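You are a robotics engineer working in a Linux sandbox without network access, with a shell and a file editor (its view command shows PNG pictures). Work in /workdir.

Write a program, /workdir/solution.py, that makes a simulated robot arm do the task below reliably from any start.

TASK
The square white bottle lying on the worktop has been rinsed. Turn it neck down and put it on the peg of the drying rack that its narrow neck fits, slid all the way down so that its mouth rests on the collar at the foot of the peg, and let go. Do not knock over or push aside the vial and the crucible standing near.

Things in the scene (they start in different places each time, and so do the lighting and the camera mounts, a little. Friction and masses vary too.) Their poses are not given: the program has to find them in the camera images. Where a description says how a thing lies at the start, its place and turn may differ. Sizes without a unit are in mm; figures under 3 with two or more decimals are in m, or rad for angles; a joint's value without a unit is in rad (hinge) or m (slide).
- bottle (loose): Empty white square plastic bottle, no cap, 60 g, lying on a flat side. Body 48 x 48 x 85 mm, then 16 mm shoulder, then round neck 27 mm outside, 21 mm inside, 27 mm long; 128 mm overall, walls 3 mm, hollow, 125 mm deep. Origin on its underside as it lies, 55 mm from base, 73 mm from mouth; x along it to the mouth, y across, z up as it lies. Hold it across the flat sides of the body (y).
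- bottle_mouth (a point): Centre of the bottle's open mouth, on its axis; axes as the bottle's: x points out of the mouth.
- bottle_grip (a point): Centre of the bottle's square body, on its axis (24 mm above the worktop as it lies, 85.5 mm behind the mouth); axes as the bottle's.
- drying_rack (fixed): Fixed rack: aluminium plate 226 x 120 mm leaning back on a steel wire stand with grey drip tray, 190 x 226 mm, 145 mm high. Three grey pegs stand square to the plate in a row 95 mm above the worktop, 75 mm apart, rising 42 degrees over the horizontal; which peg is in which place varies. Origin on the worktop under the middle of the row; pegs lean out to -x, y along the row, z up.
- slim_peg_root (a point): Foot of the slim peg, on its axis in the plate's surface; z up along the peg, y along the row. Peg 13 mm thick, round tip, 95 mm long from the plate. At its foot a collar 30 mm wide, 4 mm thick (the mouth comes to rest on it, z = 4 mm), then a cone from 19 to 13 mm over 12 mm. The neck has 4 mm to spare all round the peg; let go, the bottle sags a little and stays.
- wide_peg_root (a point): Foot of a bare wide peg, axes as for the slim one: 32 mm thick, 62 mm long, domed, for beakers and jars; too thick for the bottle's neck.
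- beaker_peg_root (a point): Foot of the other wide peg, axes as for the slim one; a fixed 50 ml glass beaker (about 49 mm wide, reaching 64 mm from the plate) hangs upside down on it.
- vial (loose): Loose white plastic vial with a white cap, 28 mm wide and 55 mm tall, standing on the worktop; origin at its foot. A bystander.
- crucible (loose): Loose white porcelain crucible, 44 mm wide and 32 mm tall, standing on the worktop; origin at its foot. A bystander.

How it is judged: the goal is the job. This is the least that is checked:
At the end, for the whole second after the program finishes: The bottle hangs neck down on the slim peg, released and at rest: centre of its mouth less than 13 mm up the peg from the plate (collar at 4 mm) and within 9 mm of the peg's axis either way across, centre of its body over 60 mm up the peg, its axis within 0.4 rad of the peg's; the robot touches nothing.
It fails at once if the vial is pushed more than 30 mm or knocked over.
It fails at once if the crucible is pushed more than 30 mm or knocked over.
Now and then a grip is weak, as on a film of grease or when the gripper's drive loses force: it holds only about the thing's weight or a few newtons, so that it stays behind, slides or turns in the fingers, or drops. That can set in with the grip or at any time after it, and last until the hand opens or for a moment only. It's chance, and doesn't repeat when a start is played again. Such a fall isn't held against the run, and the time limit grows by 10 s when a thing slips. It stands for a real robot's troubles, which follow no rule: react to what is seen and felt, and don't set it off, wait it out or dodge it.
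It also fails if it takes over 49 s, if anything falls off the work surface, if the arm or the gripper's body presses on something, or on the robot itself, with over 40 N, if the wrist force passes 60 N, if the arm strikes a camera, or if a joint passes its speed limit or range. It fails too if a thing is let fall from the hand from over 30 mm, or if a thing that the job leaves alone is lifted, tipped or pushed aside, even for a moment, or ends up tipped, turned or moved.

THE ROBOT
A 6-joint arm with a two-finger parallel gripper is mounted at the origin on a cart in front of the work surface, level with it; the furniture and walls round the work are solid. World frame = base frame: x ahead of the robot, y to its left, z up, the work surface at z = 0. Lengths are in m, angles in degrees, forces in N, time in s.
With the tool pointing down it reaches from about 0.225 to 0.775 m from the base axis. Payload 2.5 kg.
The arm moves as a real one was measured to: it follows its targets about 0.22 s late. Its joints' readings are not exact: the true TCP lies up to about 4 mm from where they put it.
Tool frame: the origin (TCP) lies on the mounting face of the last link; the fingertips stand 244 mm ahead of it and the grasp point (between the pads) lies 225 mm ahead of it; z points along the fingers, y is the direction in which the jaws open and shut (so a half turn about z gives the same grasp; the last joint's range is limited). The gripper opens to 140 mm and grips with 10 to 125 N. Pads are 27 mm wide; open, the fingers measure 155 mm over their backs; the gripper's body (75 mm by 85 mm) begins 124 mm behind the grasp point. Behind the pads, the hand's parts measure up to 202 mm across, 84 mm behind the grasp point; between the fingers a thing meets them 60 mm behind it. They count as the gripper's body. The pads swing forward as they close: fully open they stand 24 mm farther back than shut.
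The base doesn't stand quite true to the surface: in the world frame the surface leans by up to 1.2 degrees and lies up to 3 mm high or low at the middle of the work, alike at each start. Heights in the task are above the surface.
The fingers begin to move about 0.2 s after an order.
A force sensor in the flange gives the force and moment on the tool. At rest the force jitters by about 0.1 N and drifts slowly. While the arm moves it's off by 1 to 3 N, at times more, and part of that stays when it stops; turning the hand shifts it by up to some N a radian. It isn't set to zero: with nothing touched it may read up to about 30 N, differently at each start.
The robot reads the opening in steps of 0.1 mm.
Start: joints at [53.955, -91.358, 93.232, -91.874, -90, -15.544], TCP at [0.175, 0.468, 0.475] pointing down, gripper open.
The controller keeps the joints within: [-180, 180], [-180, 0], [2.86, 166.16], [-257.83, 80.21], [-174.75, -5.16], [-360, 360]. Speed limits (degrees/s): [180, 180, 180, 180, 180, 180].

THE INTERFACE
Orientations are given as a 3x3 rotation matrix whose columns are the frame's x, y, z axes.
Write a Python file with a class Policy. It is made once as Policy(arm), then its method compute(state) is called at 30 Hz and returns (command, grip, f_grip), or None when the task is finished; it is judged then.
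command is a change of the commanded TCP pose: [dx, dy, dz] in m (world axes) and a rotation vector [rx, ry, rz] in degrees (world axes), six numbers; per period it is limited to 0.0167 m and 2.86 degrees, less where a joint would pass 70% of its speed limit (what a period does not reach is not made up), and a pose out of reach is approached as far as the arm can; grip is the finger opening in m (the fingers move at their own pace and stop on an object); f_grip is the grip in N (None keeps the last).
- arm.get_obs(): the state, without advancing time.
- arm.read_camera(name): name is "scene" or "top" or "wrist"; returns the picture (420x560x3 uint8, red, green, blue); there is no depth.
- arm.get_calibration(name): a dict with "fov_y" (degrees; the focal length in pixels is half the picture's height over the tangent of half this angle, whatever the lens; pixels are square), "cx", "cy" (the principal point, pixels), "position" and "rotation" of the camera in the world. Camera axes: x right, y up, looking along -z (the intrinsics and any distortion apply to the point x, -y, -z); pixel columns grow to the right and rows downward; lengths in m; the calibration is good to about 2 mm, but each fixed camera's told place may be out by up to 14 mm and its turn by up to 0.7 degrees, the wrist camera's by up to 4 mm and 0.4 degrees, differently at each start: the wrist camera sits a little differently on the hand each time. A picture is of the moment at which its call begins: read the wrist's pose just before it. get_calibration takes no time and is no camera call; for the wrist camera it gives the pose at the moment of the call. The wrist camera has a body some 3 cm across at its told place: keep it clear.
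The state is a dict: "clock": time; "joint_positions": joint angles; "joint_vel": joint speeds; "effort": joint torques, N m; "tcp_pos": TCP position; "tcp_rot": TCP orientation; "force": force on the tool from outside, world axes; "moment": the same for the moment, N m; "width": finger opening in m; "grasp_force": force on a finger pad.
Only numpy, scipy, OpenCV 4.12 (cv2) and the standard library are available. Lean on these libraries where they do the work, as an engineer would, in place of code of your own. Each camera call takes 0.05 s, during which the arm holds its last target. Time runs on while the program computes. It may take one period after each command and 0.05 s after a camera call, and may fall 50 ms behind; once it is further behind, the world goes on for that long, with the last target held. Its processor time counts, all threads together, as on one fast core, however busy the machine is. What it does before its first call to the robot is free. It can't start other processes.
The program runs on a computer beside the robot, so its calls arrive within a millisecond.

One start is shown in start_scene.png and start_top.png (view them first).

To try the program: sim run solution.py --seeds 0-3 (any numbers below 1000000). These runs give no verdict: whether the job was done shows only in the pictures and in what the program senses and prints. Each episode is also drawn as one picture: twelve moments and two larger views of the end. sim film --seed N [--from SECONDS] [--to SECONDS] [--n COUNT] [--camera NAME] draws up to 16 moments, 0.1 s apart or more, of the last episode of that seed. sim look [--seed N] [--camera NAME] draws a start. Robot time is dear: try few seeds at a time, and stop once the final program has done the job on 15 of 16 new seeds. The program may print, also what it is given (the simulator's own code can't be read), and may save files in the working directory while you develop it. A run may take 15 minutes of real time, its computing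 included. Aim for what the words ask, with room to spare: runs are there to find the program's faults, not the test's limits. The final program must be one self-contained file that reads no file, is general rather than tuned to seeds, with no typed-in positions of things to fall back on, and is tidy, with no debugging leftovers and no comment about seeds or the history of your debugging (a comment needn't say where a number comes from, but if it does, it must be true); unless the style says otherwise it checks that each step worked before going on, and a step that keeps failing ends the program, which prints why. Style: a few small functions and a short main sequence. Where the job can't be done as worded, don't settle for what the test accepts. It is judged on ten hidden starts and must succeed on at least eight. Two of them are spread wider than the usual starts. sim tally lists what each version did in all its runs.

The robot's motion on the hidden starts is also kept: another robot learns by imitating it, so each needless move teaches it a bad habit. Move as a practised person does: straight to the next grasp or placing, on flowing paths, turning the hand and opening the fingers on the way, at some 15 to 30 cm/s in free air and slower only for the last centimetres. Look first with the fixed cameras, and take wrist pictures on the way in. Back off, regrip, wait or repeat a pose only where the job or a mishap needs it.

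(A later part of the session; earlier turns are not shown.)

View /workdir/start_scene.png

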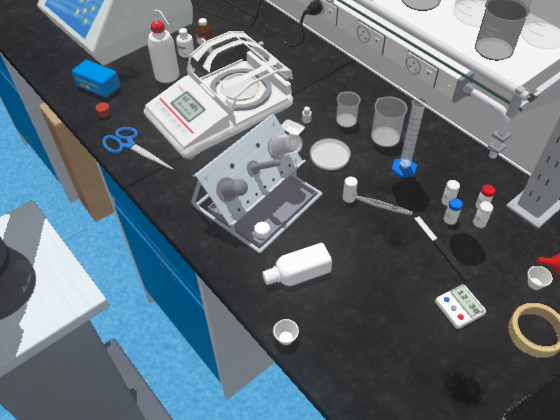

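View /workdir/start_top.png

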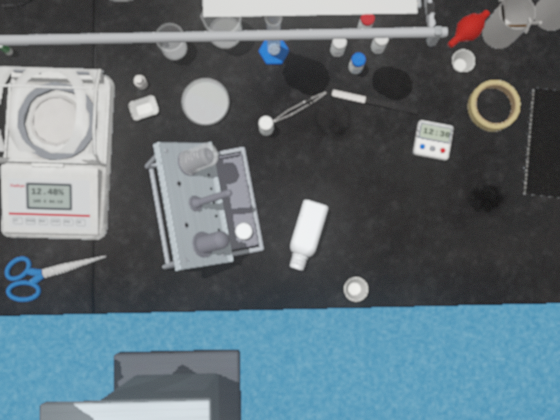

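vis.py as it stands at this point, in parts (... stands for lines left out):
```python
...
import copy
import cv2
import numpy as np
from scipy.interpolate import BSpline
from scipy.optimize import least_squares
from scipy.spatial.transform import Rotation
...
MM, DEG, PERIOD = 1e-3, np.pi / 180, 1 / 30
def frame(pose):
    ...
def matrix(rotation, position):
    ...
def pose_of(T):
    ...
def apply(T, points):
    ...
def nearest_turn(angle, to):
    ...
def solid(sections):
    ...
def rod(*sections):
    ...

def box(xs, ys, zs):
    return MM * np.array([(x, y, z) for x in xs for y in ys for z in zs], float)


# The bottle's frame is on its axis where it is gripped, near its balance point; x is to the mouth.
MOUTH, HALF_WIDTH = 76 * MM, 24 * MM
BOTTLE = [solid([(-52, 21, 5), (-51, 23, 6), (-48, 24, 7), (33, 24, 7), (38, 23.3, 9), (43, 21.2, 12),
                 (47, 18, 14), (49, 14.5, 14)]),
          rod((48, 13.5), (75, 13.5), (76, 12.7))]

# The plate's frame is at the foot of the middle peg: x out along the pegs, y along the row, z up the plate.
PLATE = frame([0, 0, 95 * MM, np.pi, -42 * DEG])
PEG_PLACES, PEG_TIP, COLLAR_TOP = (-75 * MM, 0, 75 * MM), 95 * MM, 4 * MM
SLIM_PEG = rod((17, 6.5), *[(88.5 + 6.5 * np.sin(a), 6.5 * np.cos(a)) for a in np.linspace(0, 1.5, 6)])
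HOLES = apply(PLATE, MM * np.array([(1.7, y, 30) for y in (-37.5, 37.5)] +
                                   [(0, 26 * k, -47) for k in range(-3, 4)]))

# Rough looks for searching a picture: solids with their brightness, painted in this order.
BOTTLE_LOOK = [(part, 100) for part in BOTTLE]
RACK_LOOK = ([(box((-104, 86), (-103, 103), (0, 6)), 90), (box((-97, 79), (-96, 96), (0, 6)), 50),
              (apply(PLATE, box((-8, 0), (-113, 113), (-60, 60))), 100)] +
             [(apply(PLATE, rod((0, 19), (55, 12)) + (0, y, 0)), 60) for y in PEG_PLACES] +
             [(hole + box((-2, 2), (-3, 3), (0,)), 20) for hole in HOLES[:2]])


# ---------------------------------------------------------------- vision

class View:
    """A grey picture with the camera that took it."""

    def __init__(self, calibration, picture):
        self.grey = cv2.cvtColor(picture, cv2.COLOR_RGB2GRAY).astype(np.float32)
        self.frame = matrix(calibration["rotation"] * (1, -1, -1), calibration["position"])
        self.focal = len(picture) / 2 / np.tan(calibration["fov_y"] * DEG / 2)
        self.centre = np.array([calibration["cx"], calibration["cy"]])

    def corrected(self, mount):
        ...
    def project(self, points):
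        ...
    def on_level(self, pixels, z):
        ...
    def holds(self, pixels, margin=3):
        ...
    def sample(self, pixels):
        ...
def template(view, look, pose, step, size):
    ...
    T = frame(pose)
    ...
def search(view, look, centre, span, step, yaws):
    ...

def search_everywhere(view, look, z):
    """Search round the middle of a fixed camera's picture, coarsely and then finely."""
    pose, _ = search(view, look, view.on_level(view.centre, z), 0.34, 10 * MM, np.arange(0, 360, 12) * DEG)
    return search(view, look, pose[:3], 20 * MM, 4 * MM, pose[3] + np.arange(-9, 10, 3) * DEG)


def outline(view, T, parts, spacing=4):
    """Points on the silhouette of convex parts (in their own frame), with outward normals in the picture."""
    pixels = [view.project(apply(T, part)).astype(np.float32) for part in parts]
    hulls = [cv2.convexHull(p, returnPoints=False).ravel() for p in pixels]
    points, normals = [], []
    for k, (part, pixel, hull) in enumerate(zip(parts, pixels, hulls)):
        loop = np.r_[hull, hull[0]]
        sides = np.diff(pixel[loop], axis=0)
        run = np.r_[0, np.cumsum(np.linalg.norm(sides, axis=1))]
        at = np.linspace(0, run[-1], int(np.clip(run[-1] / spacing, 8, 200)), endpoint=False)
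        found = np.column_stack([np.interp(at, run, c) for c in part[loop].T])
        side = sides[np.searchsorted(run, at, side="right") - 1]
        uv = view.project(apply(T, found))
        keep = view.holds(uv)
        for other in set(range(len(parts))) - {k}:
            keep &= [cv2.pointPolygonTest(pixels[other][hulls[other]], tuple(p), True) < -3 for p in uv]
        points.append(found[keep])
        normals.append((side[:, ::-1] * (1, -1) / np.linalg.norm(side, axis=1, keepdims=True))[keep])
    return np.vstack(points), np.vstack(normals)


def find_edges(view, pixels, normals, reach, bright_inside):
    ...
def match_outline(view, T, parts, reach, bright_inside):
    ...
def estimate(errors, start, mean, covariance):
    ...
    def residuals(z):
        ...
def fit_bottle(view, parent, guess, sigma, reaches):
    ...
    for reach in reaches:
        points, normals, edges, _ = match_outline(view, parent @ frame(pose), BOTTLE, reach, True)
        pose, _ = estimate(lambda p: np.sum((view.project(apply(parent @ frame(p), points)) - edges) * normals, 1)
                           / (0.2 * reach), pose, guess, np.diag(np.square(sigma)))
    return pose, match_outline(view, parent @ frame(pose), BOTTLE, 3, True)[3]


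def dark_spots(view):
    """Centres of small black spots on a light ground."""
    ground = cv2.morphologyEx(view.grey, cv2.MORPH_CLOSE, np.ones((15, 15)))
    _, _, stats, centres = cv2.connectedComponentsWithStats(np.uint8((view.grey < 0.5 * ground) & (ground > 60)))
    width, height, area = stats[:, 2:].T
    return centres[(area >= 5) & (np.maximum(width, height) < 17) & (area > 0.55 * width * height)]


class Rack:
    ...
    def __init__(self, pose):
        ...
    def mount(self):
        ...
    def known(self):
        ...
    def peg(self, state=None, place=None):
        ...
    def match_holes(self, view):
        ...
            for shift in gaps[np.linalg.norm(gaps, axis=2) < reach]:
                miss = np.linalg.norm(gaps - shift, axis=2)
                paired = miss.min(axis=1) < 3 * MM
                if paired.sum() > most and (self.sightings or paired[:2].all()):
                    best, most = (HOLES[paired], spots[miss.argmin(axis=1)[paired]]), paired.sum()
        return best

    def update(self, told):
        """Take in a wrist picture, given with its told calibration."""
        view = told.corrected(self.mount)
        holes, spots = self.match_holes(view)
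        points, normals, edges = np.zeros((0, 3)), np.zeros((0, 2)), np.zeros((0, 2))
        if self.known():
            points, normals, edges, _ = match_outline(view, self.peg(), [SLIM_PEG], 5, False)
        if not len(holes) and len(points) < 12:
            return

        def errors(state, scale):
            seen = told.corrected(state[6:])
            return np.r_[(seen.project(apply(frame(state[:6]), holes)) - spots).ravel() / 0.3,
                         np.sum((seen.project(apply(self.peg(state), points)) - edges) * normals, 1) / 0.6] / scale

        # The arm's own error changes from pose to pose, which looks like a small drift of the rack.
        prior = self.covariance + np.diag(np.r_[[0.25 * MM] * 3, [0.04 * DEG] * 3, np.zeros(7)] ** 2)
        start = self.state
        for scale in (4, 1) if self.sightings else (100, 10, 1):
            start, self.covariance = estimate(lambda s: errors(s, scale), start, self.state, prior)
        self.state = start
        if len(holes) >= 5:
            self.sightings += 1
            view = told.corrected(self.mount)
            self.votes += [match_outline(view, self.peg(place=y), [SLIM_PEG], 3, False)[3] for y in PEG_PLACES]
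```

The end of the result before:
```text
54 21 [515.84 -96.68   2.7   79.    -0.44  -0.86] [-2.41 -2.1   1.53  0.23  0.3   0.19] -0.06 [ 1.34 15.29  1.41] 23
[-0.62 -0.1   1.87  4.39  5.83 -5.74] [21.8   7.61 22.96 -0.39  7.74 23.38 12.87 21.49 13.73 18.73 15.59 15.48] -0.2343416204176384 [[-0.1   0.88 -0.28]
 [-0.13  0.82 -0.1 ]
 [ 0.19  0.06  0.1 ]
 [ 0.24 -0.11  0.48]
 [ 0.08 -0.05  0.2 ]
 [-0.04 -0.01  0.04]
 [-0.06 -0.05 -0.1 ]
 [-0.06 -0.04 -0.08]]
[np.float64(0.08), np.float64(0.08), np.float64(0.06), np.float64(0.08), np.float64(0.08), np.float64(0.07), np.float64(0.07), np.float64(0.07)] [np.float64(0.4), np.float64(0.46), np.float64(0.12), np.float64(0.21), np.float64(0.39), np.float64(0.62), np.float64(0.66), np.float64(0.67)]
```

```bash
cd /workdir; python3 - <<'E'
s=open('vis.py').read()
a=s.index('BOTTLE = [');b=s.index("\n# The plate's")
s=s[:a]+'''BOTTLE = [solid([(-52, 21.8, 7.6), (-51, 23, 8), (-48.4, 24, 7.8), (33, 24, 7.8), (38, 23.4, 12.9),
                 (43, 21.5, 13.7), (47, 18.7, 15.6), (49, 15.5, 15.5)]),
          rod((48, 13.5), (75, 13.5), (76, 12.7))]
'''+s[b:]
a=s.index('def outline(');b=s.index("def dark_spots")
s=s[:a]+'''def outside(pixels, corners, margin):
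    """Which pixels lie more than margin outside the convex hull of the corners."""
    hull = cv2.convexHull(np.float32(corners))
    return np.array([cv2.pointPolygonTest(hull, tuple(p), True) < -margin for p in pixels], bool)


def outline(view, T, part):
    """Points on the silhouette of a convex part (in its own frame), with outward normals in the picture."""
    pixels = np.float32(view.project(apply(T, part)))
    hull = cv2.convexHull(pixels, returnPoints=False).ravel()
    loop = np.r_[hull, hull[0]]
    sides = np.diff(pixels[loop], axis=0)
    run = np.r_[0, np.cumsum(np.linalg.norm(sides, axis=1))]
    at = np.linspace(0, run[-1], int(np.clip(run[-1] / 4, 8, 200)), endpoint=False)
    points = np.column_stack([np.interp(at, run, c) for c in part[loop].T])
    sides = sides[np.searchsorted(run, at, side="right") - 1]
    return points, sides[:, ::-1] * (1, -1) / np.linalg.norm(sides, axis=1, keepdims=True)


def bottle_outline(view, T, gripped):
    """The bottle's silhouette without the threads and, if gripped, without the side a finger hides."""
    (body, body_normals), (neck, neck_normals) = (outline(view, T, part) for part in BOTTLE)
    on_body = (body[:, 0] < 48 * MM) & ~(gripped & (body[:, 0] < 22 * MM) & (body[:, 1] > 10 * MM))
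    on_neck = neck[:, 0] > 67 * MM
    return np.vstack([body[on_body], neck[on_neck]]), np.vstack([body_normals[on_body], neck_normals[on_neck]])


def match_edges(view, T, points, normals, reach, white):
    """Pair silhouette points with the clearest edge within reach pixels; white asks for a fall to a dark ground.

    Returns the paired points, their normals and edge pixels, and the share of points that lie on an edge.
    """
    pixels = view.project(apply(T, points))
    seen = view.holds(pixels)
    if not seen.any():
        return points[seen], normals[seen], pixels[seen], 0
    steps = np.arange(-reach - 2, reach + 3)
    profile = view.sample(pixels[:, None] + steps[:, None] * normals[:, None])
    drop = profile[:, :-2] - profile[:, 2:]
    drop = np.maximum(drop, 0) if white else np.abs(drop)
    contrast = (drop / (profile[:, 1:-1] + 40))[:, 1:-1]
    rows, peak = np.arange(len(pixels)), (contrast / (1 + (steps[2:-2] / reach) ** 2)).argmax(axis=1)
    before, middle, after = (drop[rows, peak + k] for k in range(3))
    offset = steps[peak + 2] + np.clip((after - before) / np.maximum(2 * (2 * middle - before - after), 1e-3), -1, 1)
    offset -= EDGE_SPREAD
    ok = seen & (contrast[rows, peak] > (0.45 if white else 0.1))
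    support = np.sum(np.abs(offset[ok]) < 1.2) / max(len(points), 20)
    return points[ok], normals[ok], (pixels + offset[:, None] * normals)[ok], support


def edge_errors(view, T, points, normals, edges):
    return np.sum((view.project(apply(T, points)) - edges) * normals, axis=1)


def estimate(errors, start, mean, covariance):
    """Most likely parameters and their covariance, given a prior and errors (in sigmas) with outliers."""
    root = np.linalg.cholesky(covariance)

    def residuals(z):
        e = errors(mean + root @ z)
        return np.r_[np.sign(e) * np.sqrt(np.log1p(e * e)), z]

    fit = least_squares(residuals, np.linalg.solve(root, start - mean), ftol=1e-3, max_nfev=8)
    return mean + root @ fit.x, root @ np.linalg.inv(fit.jac.T @ fit.jac) @ root.T


def fit_bottle(view, parent, guess, sigma, gripped=False):
    """Fit the bottle's outline from a guessed pose in the parent frame: (pose, support)."""
    def match(reach):
        T = parent @ frame(pose)
        return match_edges(view, T, *bottle_outline(view, T, gripped), reach, True)

    pose, covariance = guess, np.diag(np.square(sigma * np.repeat([MM, DEG], 3)))
    for reach in (14, 6, 2):
        pairs = match(reach)[:3]
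        pose, _ = estimate(lambda p: edge_errors(view, parent @ frame(p), *pairs) / (0.25 * reach),
                           pose, guess, covariance)
    return pose, match(3)[3]


'''+s[b:]
s=s.replace('''    def update(self, told):
        """Take in a wrist picture, given with its told calibration."""
        view = told.corrected(self.mount)
        holes, spots = self.match_holes(view)
        points, normals, edges = np.zeros((0, 3)), np.zeros((0, 2)), np.zeros((0, 2))
        if self.known():
            points, normals, edges, _ = match_outline(view, self.peg(), [SLIM_PEG], 5, False)
        if not len(holes) and len(points) < 12:
            return
''','''    def match_peg(self, view, reach, place=None, bottle=None):
        """Pair the slim peg's outline with edges, where the bottle at the given frame does not hide it."""
        T = self.peg(place=place)
        points, normals = outline(view, T, SLIM_PEG)
        keep = points[:, 0] > 17.5 * MM
        for part in BOTTLE if bottle is not None else []:
            keep &= outside(view.project(apply(T, points)), view.project(apply(bottle, part)), reach + 2)
        return match_edges(view, T, points[keep], normals[keep], reach, False)

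    def update(self, told, bottle=None):
        """Take in a wrist picture, given with its told calibration."""
        view = told.corrected(self.mount)
        holes, spots = self.match_holes(view)
        peg = self.match_peg(view, 5, bottle=bottle)[:3]
        if not self.known() or len(peg[0]) < 12:
            peg = [a[:0] for a in peg]
        if not len(holes) and not len(peg[0]):
            return
''')
s=s.replace("np.sum((seen.project(apply(self.peg(state), points)) - edges) * normals, 1) / 0.6]","edge_errors(seen, self.peg(state), *peg) / 0.6]")
s=s.replace("[match_outline(view, self.peg(place=y), [SLIM_PEG], 3, False)[3] for y","[self.match_peg(view, 3, y, bottle)[3] for y")
s=s.replace("# ---------------------------------------------------------------- vision\n","# ---------------------------------------------------------------- vision\n\nEDGE_SPREAD = 0.2  # pixels by which things look larger all round than they are\n\n")
s+='''

# ---------------------------------------------------------------- motion

SPEED, TURN_RATE, ACCELERATION = 0.28, 68 * DEG, 0.5
TCP_IN_HAND = frame([0, 0, 0.225, 0, 0, np.pi])
SHELF_X, SHELF_Z = 0.695, 0.28  # the wrist camera stays short of the shelf or under it
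OPENING, GRIP_FORCE = 68 * MM, 25
HELD = np.array([0, 0, -5 * MM, 0, 0, 0])  # the bottle in the hand, with the fingertips clear of the worktop
ENTRY, ENTRY_SPEED = PEG_TIP + 8 * MM, 0.04


class Mishap(Exception):
    """A step did not work."""


class Robot:
    """The arm, and what is known of the rack and the bottle."""

    def __init__(self, arm):
        self.arm, self.state = arm, arm.get_obs()
        self.target = self.hand()
        self.pose = pose_of(self.target)[:5]
        self.camera = apply(np.linalg.inv(self.target), arm.get_calibration("wrist")["position"])
        self.opening, self.resting_force, self.last_picture = self.state["width"], self.state["force"], -1
        self.rack, self.lying, self.held, self.sighted, self.misses = None, None, HELD, False, 0

    def hand(self):
        """The measured frame of the hand."""
        return matrix(self.state["tcp_rot"], self.state["tcp_pos"]) @ np.linalg.inv(TCP_IN_HAND)

    def view(self, name):
        self.state = self.arm.get_obs()
        self.last_picture = self.state["clock"]
        return View(self.arm.get_calibration(name), self.arm.read_camera(name))

    def picture_due(self):
        return self.state["clock"] > self.last_picture + 0.22

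    def gripping(self):
        return self.opening == 0 and self.state["width"] > 20 * MM

    def step(self, pose):
        """Command the hand one period's way towards a pose."""
        self.pose = np.array(pose)
        x, _, z = apply(frame(pose), self.camera)
        self.pose[0] -= max(0, x - SHELF_X - max(0, SHELF_Z - z))
        now, goal = self.target @ TCP_IN_HAND, frame(self.pose) @ TCP_IN_HAND
        shift = goal[:3, 3] - now[:3, 3]
        turn = Rotation.from_matrix(goal[:3, :3] @ now[:3, :3].T).as_rotvec()
        scale = max(1, np.linalg.norm(shift) / 0.016, np.linalg.norm(turn) / (2.85 * DEG))
        shift, turn = shift / scale, turn / scale
        self.target = (matrix(Rotation.from_rotvec(turn).as_matrix() @ now[:3, :3], now[:3, 3] + shift)
                       @ np.linalg.inv(TCP_IN_HAND))
        self.resting_force = self.resting_force + 0.04 * (self.state["force"] - self.resting_force)
        yield np.r_[shift, turn / DEG], self.opening, GRIP_FORCE

    def measured_pose(self):
        pose = pose_of(self.hand())[:5]
        pose[3] = nearest_turn(pose[3], self.pose[3])
        return pose

    def hold(self, seconds, until=lambda: False):
        """Keep the target until something holds or the time is over; tell whether it holds."""
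        end = self.state["clock"] + seconds
        while not until() and self.state["clock"] < end:
            yield from self.step(self.pose)
        return until()

    def arrived(self, within=3 * MM):
        return np.linalg.norm(self.hand()[:3, 3] - self.pose[:3]) < within


def timetable(curve, end_speed):
    """Times and curve parameters that keep to the speed and turn limits, with smooth ends."""
    u = np.linspace(0, 1, 200)
    poses = curve(u)
    d = np.diff(poses, axis=0)
    wrist_turn = d[:, 3] - np.diff(np.arctan2(poses[:, 1], poses[:, 0]))
    turn = np.maximum(np.hypot(d[:, 3], d[:, 4]), 0.7 * np.abs(wrist_turn))
    length = np.maximum(np.linalg.norm(d[:, :3], axis=1), turn * SPEED / TURN_RATE) + 1e-7
    run = np.cumsum(length) - length / 2
    speed = np.sqrt(np.minimum(2 * ACCELERATION * run, end_speed ** 2 + ACCELERATION * (length.sum() - run)))
    return np.r_[0, np.cumsum(length / np.minimum(speed, SPEED))], u


def follow(robot, corners, watch=lambda: None, end_speed=0.0):
    """Flow from here along the rounded line through corners(), which may shift as watch() learns more."""
    start = robot.pose
    points = np.vstack([start, corners()])
    degree = min(2, len(points) - 1)
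    knots = np.r_[[0] * degree, np.linspace(0, 1, len(points) - degree + 1), [1] * degree]
    times, u = timetable(BSpline(knots, points, degree), end_speed)
    begun, t = robot.state["clock"], 0
    while t < times[-1]:
        t = min(robot.state["clock"] - begun + PERIOD, t + 1.25 * PERIOD)
        points[1:] += 0.2 * (np.array(corners()) - points[1:])
        yield from robot.step(BSpline(knots, points, degree)(np.interp(t, times, u)))
        if np.linalg.norm(robot.state["force"] - robot.resting_force) > 15:
            raise Mishap("bumped into something")
        watch()


def at_height(pose, z):
    return np.r_[pose[:2], z, pose[3:]]


# ---------------------------------------------------------------- the job

CRUISE_HEIGHT = 0.25  # of the grasp point: the fingertips pass well over the rack


def grasp_pose(robot):
    """The hand's pose for taking the lying bottle, with the turn nearest to the one at the rack."""
    return np.r_[robot.lying[:3] - HELD[:3], robot.lying[3], 0]


def hang_pose(robot, depth):
    """The hand's pose that has the held bottle in line with the slim peg, its mouth at depth from the plate."""
    peg, bottle = robot.rack.peg(), frame(robot.held)
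    along, axis = -peg[:3, 0], bottle[:3, 0]
    pitch = np.arctan2(axis[2], axis[0]) - np.arcsin(along[2] / np.hypot(axis[0], axis[2]))
    tilted = apply(frame([0, 0, 0, 0, pitch]), axis)
    yaw = nearest_turn(np.arctan2(along[1], along[0]) - np.arctan2(tilted[1], tilted[0]), robot.rack.state[3])
    mouth = apply(frame([0, 0, 0, yaw, pitch]) @ bottle, np.array([MOUTH, 0, 0]))
    return np.r_[apply(peg, np.array([depth, 0, 0])) - mouth, yaw, pitch]


def mouth_on_peg(robot, bottle=None):
    """Where the mouth is in the slim peg's frame; by default that of the held bottle."""
    bottle = robot.hand() @ frame(robot.held) if bottle is None else bottle
    return apply(np.linalg.inv(robot.rack.peg()) @ bottle, np.array([MOUTH, 0, 0]))


def on_peg(mouth):
    return mouth[0] < PEG_TIP - 20 * MM and np.hypot(*mouth[1:]) < 12 * MM


def find_rack(view):
    pose, score = search_everywhere(view, RACK_LOOK, 0)
    if score < 0.45:
        raise Mishap("the rack is not to be seen")
    return Rack(pose)


def find_bottle(robot, view):
    pose, score = search_everywhere(view, BOTTLE_LOOK, HALF_WIDTH)
    if score < 0.65:
        raise Mishap("no bottle is to be seen lying on the worktop")
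    pose[3] = nearest_turn(pose[3], robot.rack.state[3] - 10 * DEG)
    robot.lying, robot.sighted = pose, False


def sight_bottle(robot, view, span, turns):
    """Measure the lying bottle in a wrist picture, searching near its last place if it is not just there."""
    guess, sigma = np.r_[robot.lying[:4], 0, 0], (15, 15, 5, 8, 1.5, 1)
    pose, support = fit_bottle(view, np.eye(4), guess, sigma)
    if support < 0.7:
        guess, _ = search(view, BOTTLE_LOOK, guess[:3], span, 5 * MM, guess[3] + np.array(turns) * DEG)
        pose, support = fit_bottle(view, np.eye(4), guess, sigma)
    if support >= 0.7:
        robot.lying, robot.sighted = pose, True


def watch_approach(robot):
    """Take wrist pictures of the rack and the bottle as they come into sight."""
    height = robot.hand()[2, 3] - robot.lying[2]
    if height < 0.12 and robot.pose[2] < 0.10 and not robot.sighted:
        raise Mishap("the wrist camera does not find the bottle")
    distance = min(np.linalg.norm(robot.hand()[:2, 3] - p[:2]) for p in (robot.rack.state, robot.lying))
    if robot.picture_due() and distance < 0.2 and height > 0.03:
        told = robot.view("wrist")
        if height > 0.12:
            robot.rack.update(told)
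        if np.linalg.norm(robot.hand()[:2, 3] - robot.lying[:2]) < 0.14:
            sight_bottle(robot, told.corrected(robot.rack.mount), 40 * MM, (-6, 0, 6))


def track_held(robot, view):
    """Measure the bottle in the hand, trying other turns if it is no longer as it was."""
    last = robot.held
    for pitch, sigma in ((0, 2), (20, 12), (-20, 12), (45, 12))[:4 if robot.misses else 1]:
        guess = np.r_[last[:3], 0, last[4] + pitch * DEG, 0]
        pose, support = fit_bottle(view, robot.hand(), guess, (5, 3, 5, 0.5, sigma, 0.5), True)
        if support > 0.55:
            robot.held, robot.misses = pose, 0
            return
    robot.misses += 1


def watch_held(robot):
    """Keep measuring the held bottle and the rack, and notice a slip that the hand cannot make up for."""
    if not robot.gripping():
        raise Mishap("the bottle slipped out of the fingers")
    if robot.picture_due():
        told = robot.view("wrist")
        track_held(robot, told.corrected(robot.rack.mount))
        if mouth_on_peg(robot)[0] > PEG_TIP and robot.hand()[2, 3] > 0.12 and not robot.misses:
            robot.rack.update(told, robot.hand() @ frame(robot.held))
        x, _, z, _, pitch, _ = robot.held
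        if robot.misses >= 3 or abs(x) > 22 * MM or abs(z) > 20 * MM or not -12 * DEG < pitch < 40 * DEG:
            raise Mishap("the bottle slipped in the fingers")


def close_fingers(robot):
    robot.opening, robot.held, robot.misses = 0, HELD, 0
    yield from robot.hold(1.5, lambda: robot.state["grasp_force"] > GRIP_FORCE / 2 or not robot.gripping())
    if abs(robot.state["width"] - 2 * HALF_WIDTH) > 7 * MM or robot.state["grasp_force"] < GRIP_FORCE / 2:
        raise Mishap("no firm grip across the bottle's sides")


def open_fingers(robot):
    robot.opening = OPENING
    if not (yield from robot.hold(1.5, lambda: robot.state["width"] > OPENING - 8 * MM)):
        raise Mishap("the fingers do not open")


def pick_up(robot):
    """Go to the lying bottle, over the rack if it is far, and grip it."""
    start = robot.pose
    distance = np.linalg.norm(robot.lying[:2] - start[:2])

    def corners():
        grasp = grasp_pose(robot)
        way = [at_height(grasp, start[2]), at_height(grasp, grasp[2] + 20 * MM), grasp]
        return [way[0] + (start - way[0]) * 0.26 / distance] + way if distance > 0.3 else way

    robot.opening = OPENING
    yield from follow(robot, corners, lambda: watch_approach(robot))
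    yield from robot.hold(1, robot.arrived)
    yield from close_fingers(robot)


def carry(robot):
    """Lift the bottle, turn it clear of the pegs, and tilt it into line with the slim one."""
    start = robot.pose
    out = -frame(robot.rack.state[:6])[:3, 0]
    clearance = max(0, 0.18 - (start[:3] - robot.rack.state[:3]) @ out)

    def corners():
        before = hang_pose(robot, ENTRY + 25 * MM)
        turned = np.r_[before[:3] + 25 * MM * out + (0, 0, 5 * MM), before[3], 0.2 * before[4]]
        return [start + (0, 0, 0.04, 0, 0), start + np.r_[clearance * out[:2], 0.10, 0, 0],
                turned, before, hang_pose(robot, ENTRY)]

    yield from follow(robot, corners, lambda: watch_held(robot), ENTRY_SPEED)


def slide_on(robot, depth):
    """Slide the bottle down the peg until its mouth is felt or seen to be on the collar."""
    axis, free = robot.rack.peg()[:3, 0], robot.resting_force
    lag = robot.pose - hang_pose(robot, depth)
    while (robot.state["force"] - free) @ axis < 4 and mouth_on_peg(robot)[0] > COLLAR_TOP - 2 * MM and depth > -4 * MM:
        depth -= PERIOD * np.interp(depth, np.array([6, 24, 75, 90]) * MM, [0.012, 0.10, 0.10, ENTRY_SPEED])
        yield from robot.step(hang_pose(robot, depth) + lag)
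        before = hang_pose(robot, depth)
        watch_held(robot)
        lag = 0.8 * (lag + before - hang_pose(robot, depth))
    if mouth_on_peg(robot)[0] > COLLAR_TOP + 3 * MM:
        raise Mishap("the bottle stuck short of the collar")
    yield from robot.step(robot.measured_pose())


def let_go(robot):
    """Open, draw the fingers off the bottle and see where it hangs: its frame."""
    bottle = robot.hand() @ frame(robot.held)
    yield from open_fingers(robot)
    away = robot.pose + np.r_[70 * MM * frame(robot.pose)[:3, 2], 0, 0]
    yield from follow(robot, lambda: [away])
    yield from robot.hold(1, robot.arrived)
    view = robot.view("wrist").corrected(robot.rack.mount)
    sag, support = fit_bottle(view, bottle, np.array([0, 0, -10 * MM, 0, -8 * DEG, 0]), (8, 8, 8, 6, 6, 8))
    print(sag / np.repeat([MM, DEG], 3), support, mouth_on_peg(robot, bottle @ frame(sag)) / MM)


def main(robot):
    try:
        view = robot.view("top")
        robot.rack = find_rack(view)
        find_bottle(robot, view)
        yield from pick_up(robot)
        yield from carry(robot)
        yield from slide_on(robot, ENTRY)
        yield from let_go(robot)
    except Mishap as mishap:
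        print("Stopped:", mishap)


class Policy:
    def __init__(self, arm):
        self.robot = Robot(arm)
        self.commands = main(self.robot)

    def compute(self, state):
        self.robot.state = state
        return next(self.commands, None)
'''
open('solution.py','w').write(s)
E
cat > wrap.txt <<'E'

import pickle, os
np.set_printoptions(precision=1, suppress=True, linewidth=170)
_P = Policy
class Spy:
    def __init__(s, arm): s.a = arm; s.pics = []
    def get_obs(s): return s.a.get_obs()
    def get_calibration(s, n): return s.a.get_calibration(n)
    def read_camera(s, n):
        st = s.a.get_obs(); c = s.a.get_calibration(n); im = s.a.read_camera(n); s.pics.append((n, st, c, im)); return im
class Policy(_P):
    def __init__(s, arm):
        s.spy = Spy(arm); s.log = []; super().__init__(s.spy)
    def phase(s):
        g, n = s.commands, []
        while g is not None and g.gi_frame: n.append(g.gi_code.co_name); g = g.gi_yieldfrom
        return '/'.join(n[1:-1])
    def compute(s, st):
        out = super().compute(st); r = s.robot
        if r.rack is not None and r.lying is not None:
            s.log.append(dict(st=st, q=r.pose.copy(), ph=s.phase(), rack=r.rack.state.copy(), votes=r.rack.votes.copy(), sg=r.rack.sightings, lying=r.lying.copy(), sighted=r.sighted, held=r.held.copy(), miss=r.misses, mouth=mouth_on_peg(r), peg=r.rack.peg(), n=len(s.spy.pics), out=out, hand=r.hand()))
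        if out is None:
            k = len([f for f in os.listdir('d') if f.startswith('r')]); print('log', k)
            pickle.dump((s.log, s.spy.pics), open(f'd/r{k}.pkl', 'wb'))
        return out
E
cat > show.py <<'E'
import pickle,sys,numpy as np
np.set_printoptions(precision=1,suppress=True,linewidth=250,sign=' ',floatmode='fixed')
L,P=pickle.load(open(f'd/r{sys.argv[1]}.pkl','rb'));U=np.r_[[1e3]*3,[57.3]*3]
t0,t1=(float(sys.argv[2]),float(sys.argv[3])) if len(sys.argv)>3 else (0,99);ev=int(sys.argv[4]) if len(sys.argv)>4 else 0
n=-1;ph='';f0=None
for i,l in enumerate(L):
    st=l['st'];sl='slide' in l['ph']
    if sl and f0 is None:f0=st['force']
    if t0<=st['clock']<=t1 and (l['n']!=n or l['ph']!=ph or (ev and i%ev==0)):
        a='%5.2f p%d %-14s'%(st['clock'],l['n']-1,l['ph'][:22]),np.int32(l['q']*U[:5]),'w%.1f g%.0f'%(st['width']*1e3,st['grasp_force'])
        if l['out'] and l['out'][1]>0 and f0 is None: print(*a,l['sg'],l['votes'],l['rack'][:4]*U[:4],l['rack'][6:9]*1e3,int(l['sighted']),l['lying'][:5]*U[:5])
        else: print(*a,'h',l['held'][:5]*U[:5],l['miss'],'m',l['mouth']*1e3,*(('F',(st['force']-f0)@l['peg'][:3,:3]) if f0 is not None else (l['peg'][:3,3]*1e3,l['rack'][6:9]*1e3)))
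    n=l['n'];ph=l['ph']
E
cat solution.py wrap.txt > dev.py; sim run dev.py --seeds 1; python3 show.py 0
```

```text
seed 1: ran (13.33 s, 0.18 s of it while the program computed)
  peaks (forces smoothed over 0.04 s; joint_speed as a share of its limit): {'wrist_N': 8.74, 'joint_speed': 0.61}
  printed:
    [ -2.5   0.4 -16.9   0.2 -11.5  -1.2] 0.8191489361702128 [ 8.7 -0.6 -2.9]
    log 0
seed 1 drawn, picture: /workdir/pics/film_3_1.png
1 run
 0.00 p0 pick_up/follow [ 176  465  250   70    0] w140.1 g0 0 [ 0.0  0.0  0.0] [498.7 -58.3   0.0  99.0] [ 0.0  0.0  0.0] 0 [ 536.9 -338.3   24.0  228.0    0.0]
 1.98 p1 pick_up/follow [ 382    5  250  160    0] w68.0 g0 0 [ 0.0  0.0  0.0] [498.7 -58.3   0.0  99.0] [ 0.0  0.0  0.0] 0 [ 536.9 -338.3   24.0  228.0    0.0]
 2.23 p2 pick_up/follow [411 -58 250 172   0] w68.0 g0 0 [ 0.0  0.0  0.0] [498.7 -58.3   0.0  99.0] [ 0.0  0.0  0.0] 0 [ 536.9 -338.3   24.0  228.0    0.0]
 2.48 p3 pick_up/follow [ 439 -122  250  185    0] w68.0 g0 0 [ 0.0  0.0  0.0] [498.7 -58.3   0.0  99.0] [ 0.0  0.0  0.0] 0 [ 536.9 -338.3   24.0  228.0    0.0]
 2.73 p4 pick_up/follow [ 468 -185  250  198    0] w68.0 g0 1 [ 0.9  0.1  0.0] [512.3 -71.9   2.1 100.7] [ 0.2 -0.5  1.4] 0 [ 536.9 -338.3   24.0  228.0    0.0]
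 2.98 p5 pick_up/follow [ 497 -249  248  210    0] w68.0 g0 2 [ 1.8  0.1  0.0] [511.3 -69.8   2.1 100.8] [ 1.3 -1.0  1.2] 0 [ 536.9 -338.3   24.0  228.0    0.0]
 3.23 p6 pick_up/follow [ 526 -311  224  222    0] w68.0 g0 3 [ 2.7  0.2  0.1] [511.7 -69.9   2.1 100.6] [ 1.0 -1.1  1.2] 1 [ 550.7 -353.1   22.0  228.5    0.7]
 3.48 p7 pick_up/follow [ 547 -349  164  228    0] w68.0 g0 3 [ 2.7  0.2  0.1] [511.6 -70.0   2.3 100.6] [ 1.2 -1.1  1.3] 1 [ 550.7 -353.1   22.0  228.5    0.7]
 3.73 p8 pick_up/follow [ 549 -352  106  228    0] w68.0 g0 3 [ 2.7  0.2  0.1] [511.6 -70.0   2.3 100.6] [ 1.2 -1.1  1.3] 1 [ 550.1 -352.1   21.8  228.5    0.5]
 3.98 p9 pick_up/follow [ 549 -352   64  228    0] w68.0 g0 3 [ 2.7  0.2  0.1] [511.6 -70.0   2.3 100.6] [ 1.2 -1.1  1.3] 1 [ 549.9 -352.1   22.7  228.5    1.6]
 4.22 p10 pick_up/follow [ 549 -352   38  228    0] w68.0 g0 3 [ 2.7  0.2  0.1] [511.6 -70.0   2.3 100.6] [ 1.2 -1.1  1.3] 1 [ 549.8 -352.3   23.6  228.5    2.0]
 4.54 p10 pick_up/hold   [ 549 -352   28  228    0] w68.0 g0 3 [ 2.7  0.2  0.1] [511.6 -70.0   2.3 100.6] [ 1.2 -1.1  1.3] 1 [ 549.8 -352.3   23.6  228.5    2.0]
 4.71 p10 pick_up/close_fingers/ [ 549 -352   28  228    0] w68.0 g0 h [ 0.0  0.0 -5.0  0.0  0.0] 0 m [ 199.0    0.9 -273.8] [436.5 -84.1  96.2] [ 1.2 -1.1  1.3]
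 5.01 p10 carry/follow   [ 549 -352   29  228    0] w47.4 g25 h [ 0.0  0.0 -5.0  0.0  0.0] 0 m [ 197.5    0.8 -275.6] [436.5 -84.1  96.2] [ 1.2 -1.1  1.3]
 5.04 p11 carry/follow   [ 549 -352   30  228    0] w47.4 g25 h [ 0.6  0.8 -4.2 -0.3  3.4] 0 m [ 195.6    0.8 -278.8] [436.5 -84.1  96.2] [ 1.2 -1.1  1.3]
 5.29 p12 carry/follow   [ 549 -352   57  228    0] w47.4 g25 h [ 0.5  0.8 -4.3 -0.3  3.5] 0 m [ 196.9    0.7 -276.8] [436.5 -84.1  96.2] [ 1.2 -1.1  1.3]
 5.54 p13 carry/follow   [ 547 -349  113  225    0] w47.4 g25 h [ 0.5  0.8 -4.3 -0.3  3.6] 0 m [ 212.9    1.0 -259.2] [436.5 -84.1  96.2] [ 1.2 -1.1  1.3]
 5.79 p14 carry/follow   [ 536 -337  140  208    1] w47.4 g25 h [ 0.5  0.8 -4.3 -0.3  3.5] 0 m [ 240.0   -2.4 -219.4] [436.5 -84.1  96.2] [ 1.2 -1.1  1.3]
 6.04 p15 carry/follow   [ 526 -324  159  191    2] w47.4 g25 h [ 0.5  0.8 -4.2 -0.3  3.3] 0 m [ 239.2  -18.0 -175.9] [436.5 -84.1  96.2] [ 1.2 -1.1  1.3]
 6.29 p16 carry/follow   [ 515 -311  175  174    3] w47.4 g25 h [ 0.5  0.9 -4.0 -0.3  3.2] 0 m [ 226.3  -30.1 -137.2] [436.5 -83.8  96.1] [ 1.7 -1.0  1.3]
 6.54 p17 carry/follow   [ 504 -298  190  157    4] w47.4 g25 h [ 0.5  0.5 -4.1 -0.3  2.8] 0 m [ 209.4  -36.0 -100.2] [436.5 -83.9  96.1] [ 1.8 -0.9  1.3]
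 6.79 p18 carry/follow   [ 493 -285  205  140    6] w47.4 g25 h [ 0.4  0.5 -4.0 -0.4  3.1] 0 m [192.7 -35.2 -66.4] [436.2 -83.8  95.9] [ 2.1 -1.4  1.2]
 7.04 p19 carry/follow   [ 481 -271  219  124    8] w47.4 g25 h [ 0.7  0.3 -3.9 -0.4  3.1] 0 m [177.1 -29.2 -35.5] [436.1 -83.8  96.1] [ 1.9 -1.5  1.1]
 7.29 p20 carry/follow   [ 470 -256  232  108   13] w47.4 g25 h [ 0.9  0.3 -3.8 -0.4  3.0] 0 m [163.9 -19.2  -9.1] [436.1 -83.8  96.2] [ 1.9 -1.6  1.1]
 7.54 p21 carry/follow   [ 464 -243  238  100   23] w47.4 g25 h [ 1.0  0.3 -3.7 -0.4  3.0] 0 m [152.9  -7.7   9.9] [436.1 -83.7  95.8] [ 2.0 -1.4  1.2]
 7.79 p22 carry/follow   [ 462 -233  234  100   32] w47.4 g25 h [ 0.9  0.2 -3.9 -0.4  3.5] 0 m [141.4  -0.6  11.7] [435.9 -83.6  96.1] [ 2.1 -1.4  0.9]
 8.04 p23 carry/follow   [ 459 -218  224  100   38] w47.4 g25 h [ 0.8  0.2 -3.7 -0.4  3.4] 0 m [ 129.7    0.6    5.7] [435.8 -83.7  95.7] [ 2.1 -1.4  1.1]
 8.26 p23 slide_on       [ 458 -212  218  100   38] w47.4 g25 h [ 0.8  0.2 -3.7 -0.4  3.4] 0 m [ 115.6    0.4    1.6] F [ 0.0  0.0  0.0]
 8.29 p24 slide_on       [ 457 -211  217  100   38] w47.4 g25 h [ 0.9  0.3 -4.0 -0.4  3.1] 0 m [ 113.5    0.4    2.0] F [-0.2 -0.0  1.1]
 8.54 p25 slide_on       [ 456 -205  211  100   38] w47.4 g25 h [ 0.7  0.3 -3.9 -0.4  3.1] 0 m [ 101.9    0.0    1.1] F [-0.5  0.3  0.3]
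 8.79 p26 slide_on       [ 455 -198  204  100   38] w47.4 g25 h [ 0.5  0.2 -3.5 -0.4  3.0] 0 m [93.6 -0.0  1.0] F [-0.3  0.7  0.6]
 9.04 p27 slide_on       [ 453 -185  192  100   38] w47.4 g25 h [ 0.5  0.2 -3.5 -0.3  3.0] 0 m [83.9 -0.1  0.7] F [ 0.2  0.6 -0.3]
 9.29 p28 slide_on       [ 451 -171  179  100   38] w47.4 g25 h [ 0.5  0.2 -3.5 -0.3  3.2] 0 m [67.5  0.1 -0.1] F [-0.6  0.7  1.2]
 9.54 p29 slide_on       [ 448 -156  165  100   38] w47.4 g25 h [ 0.5  0.2 -3.4 -0.4  3.0] 0 m [ 47.8   0.1   0.1] F [-0.2  0.6  0.6]
 9.79 p30 slide_on       [ 446 -146  156  100   38] w47.4 g25 h [ 0.5  0.2 -3.5 -0.3  2.9] 0 m [ 28.1   0.1   0.2] F [ 0.7  0.3  0.3]
10.04 p31 slide_on       [ 446 -142  153  100   39] w47.4 g25 h [ 0.5  0.1 -3.5 -0.4  2.6] 0 m [ 13.6   0.1   0.4] F [ 1.2  1.0 -1.5]
10.29 p32 slide_on       [ 445 -140  151  100   39] w47.4 g25 h [ 0.3  0.1 -3.6 -0.4  3.3] 0 m [ 7.7  0.0 -0.8] F [ 2.4  1.6 -4.3]
10.54 p33 slide_on       [ 445 -141  151  100   39] w47.4 g25 h [ 0.0  0.1 -3.7 -0.4  3.7] 0 m [ 4.9 -0.0 -1.5] F [ 4.3  1.0 -3.5]
10.62 p33 let_go/open_fingers/ho [ 445 -141  151  100   39] w47.4 g25 h [ 0.0  0.1 -3.7 -0.4  3.7] 0 m [ 4.7  0.1 -1.3] F [ 8.4 -0.1 -2.1]
10.89 p33 let_go/follow  [ 445 -141  152  100   39] w61.4 g0 h [ 0.0  0.1 -3.7 -0.4  3.7] 0 m [ 4.5  0.0 -1.4] F [ 0.0  0.7  1.0]
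11.79 p33 let_go/hold    [437 -97 206 100  39] w68.0 g0 h [ 0.0  0.1 -3.7 -0.4  3.7] 0 m [  8.0   1.2  60.4] F [ 0.2  0.6  0.9]
11.93 p34                [437 -97 206 100  39] w68.0 g0 h [ 0.0  0.1 -3.7 -0.4  3.7] 0 m [  8.2   1.2  65.5] F [ 0.4  0.7  1.0]
```

View /workdir/pics/film_3_1.png

```bash
cd /workdir; cat > pic.py <<'E'
import pickle,sys,numpy as np,cv2
import solution as S
L,P=pickle.load(open(f'd/r{sys.argv[1]}.pkl','rb'));I=[]
for k in map(int,sys.argv[2:]):
    n,st,c,im=P[k];k%=len(P);l=next((l for l in L if l['n']>k),L[-1]);im=im[...,::-1].copy()
    if n=='wrist':
        v=S.View(c,im).corrected(l['rack'][6:]);H=S.matrix(st['tcp_rot'],st['tcp_pos'])@np.linalg.inv(S.TCP_IN_HAND)
        im=cv2.resize(im,None,fx=2,fy=2,interpolation=cv2.INTER_CUBIC)
        T=H@S.frame(l['held']) if st['width']<.06 else S.frame(l['lying'])
        for T,p,col in [(T,b,(0,0,255)) for b in S.BOTTLE]+[(l['peg'],S.SLIM_PEG,(0,255,0))]:
            for u in v.project(S.apply(T,S.outline(v,T,p)[0])): cv2.circle(im,np.int32(u*2+1),1,col,-1)
        im=im[:,280:900]
    else: im=cv2.resize(im,None,fx=2,fy=2)[:,280:900]
    I.append(cv2.putText(im.copy(),str(k),(5,30),0,1,(0,0,255),2))
while len(I)%3:I.append(I[0]*0)
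cv2.imwrite('d/m.png',np.vstack([np.hstack(I[i:i+3]) for i in range(0,len(I),3)]))
E
python3 pic.py 0 10 11 25 31 33 34
```

View /workdir/d/m.png

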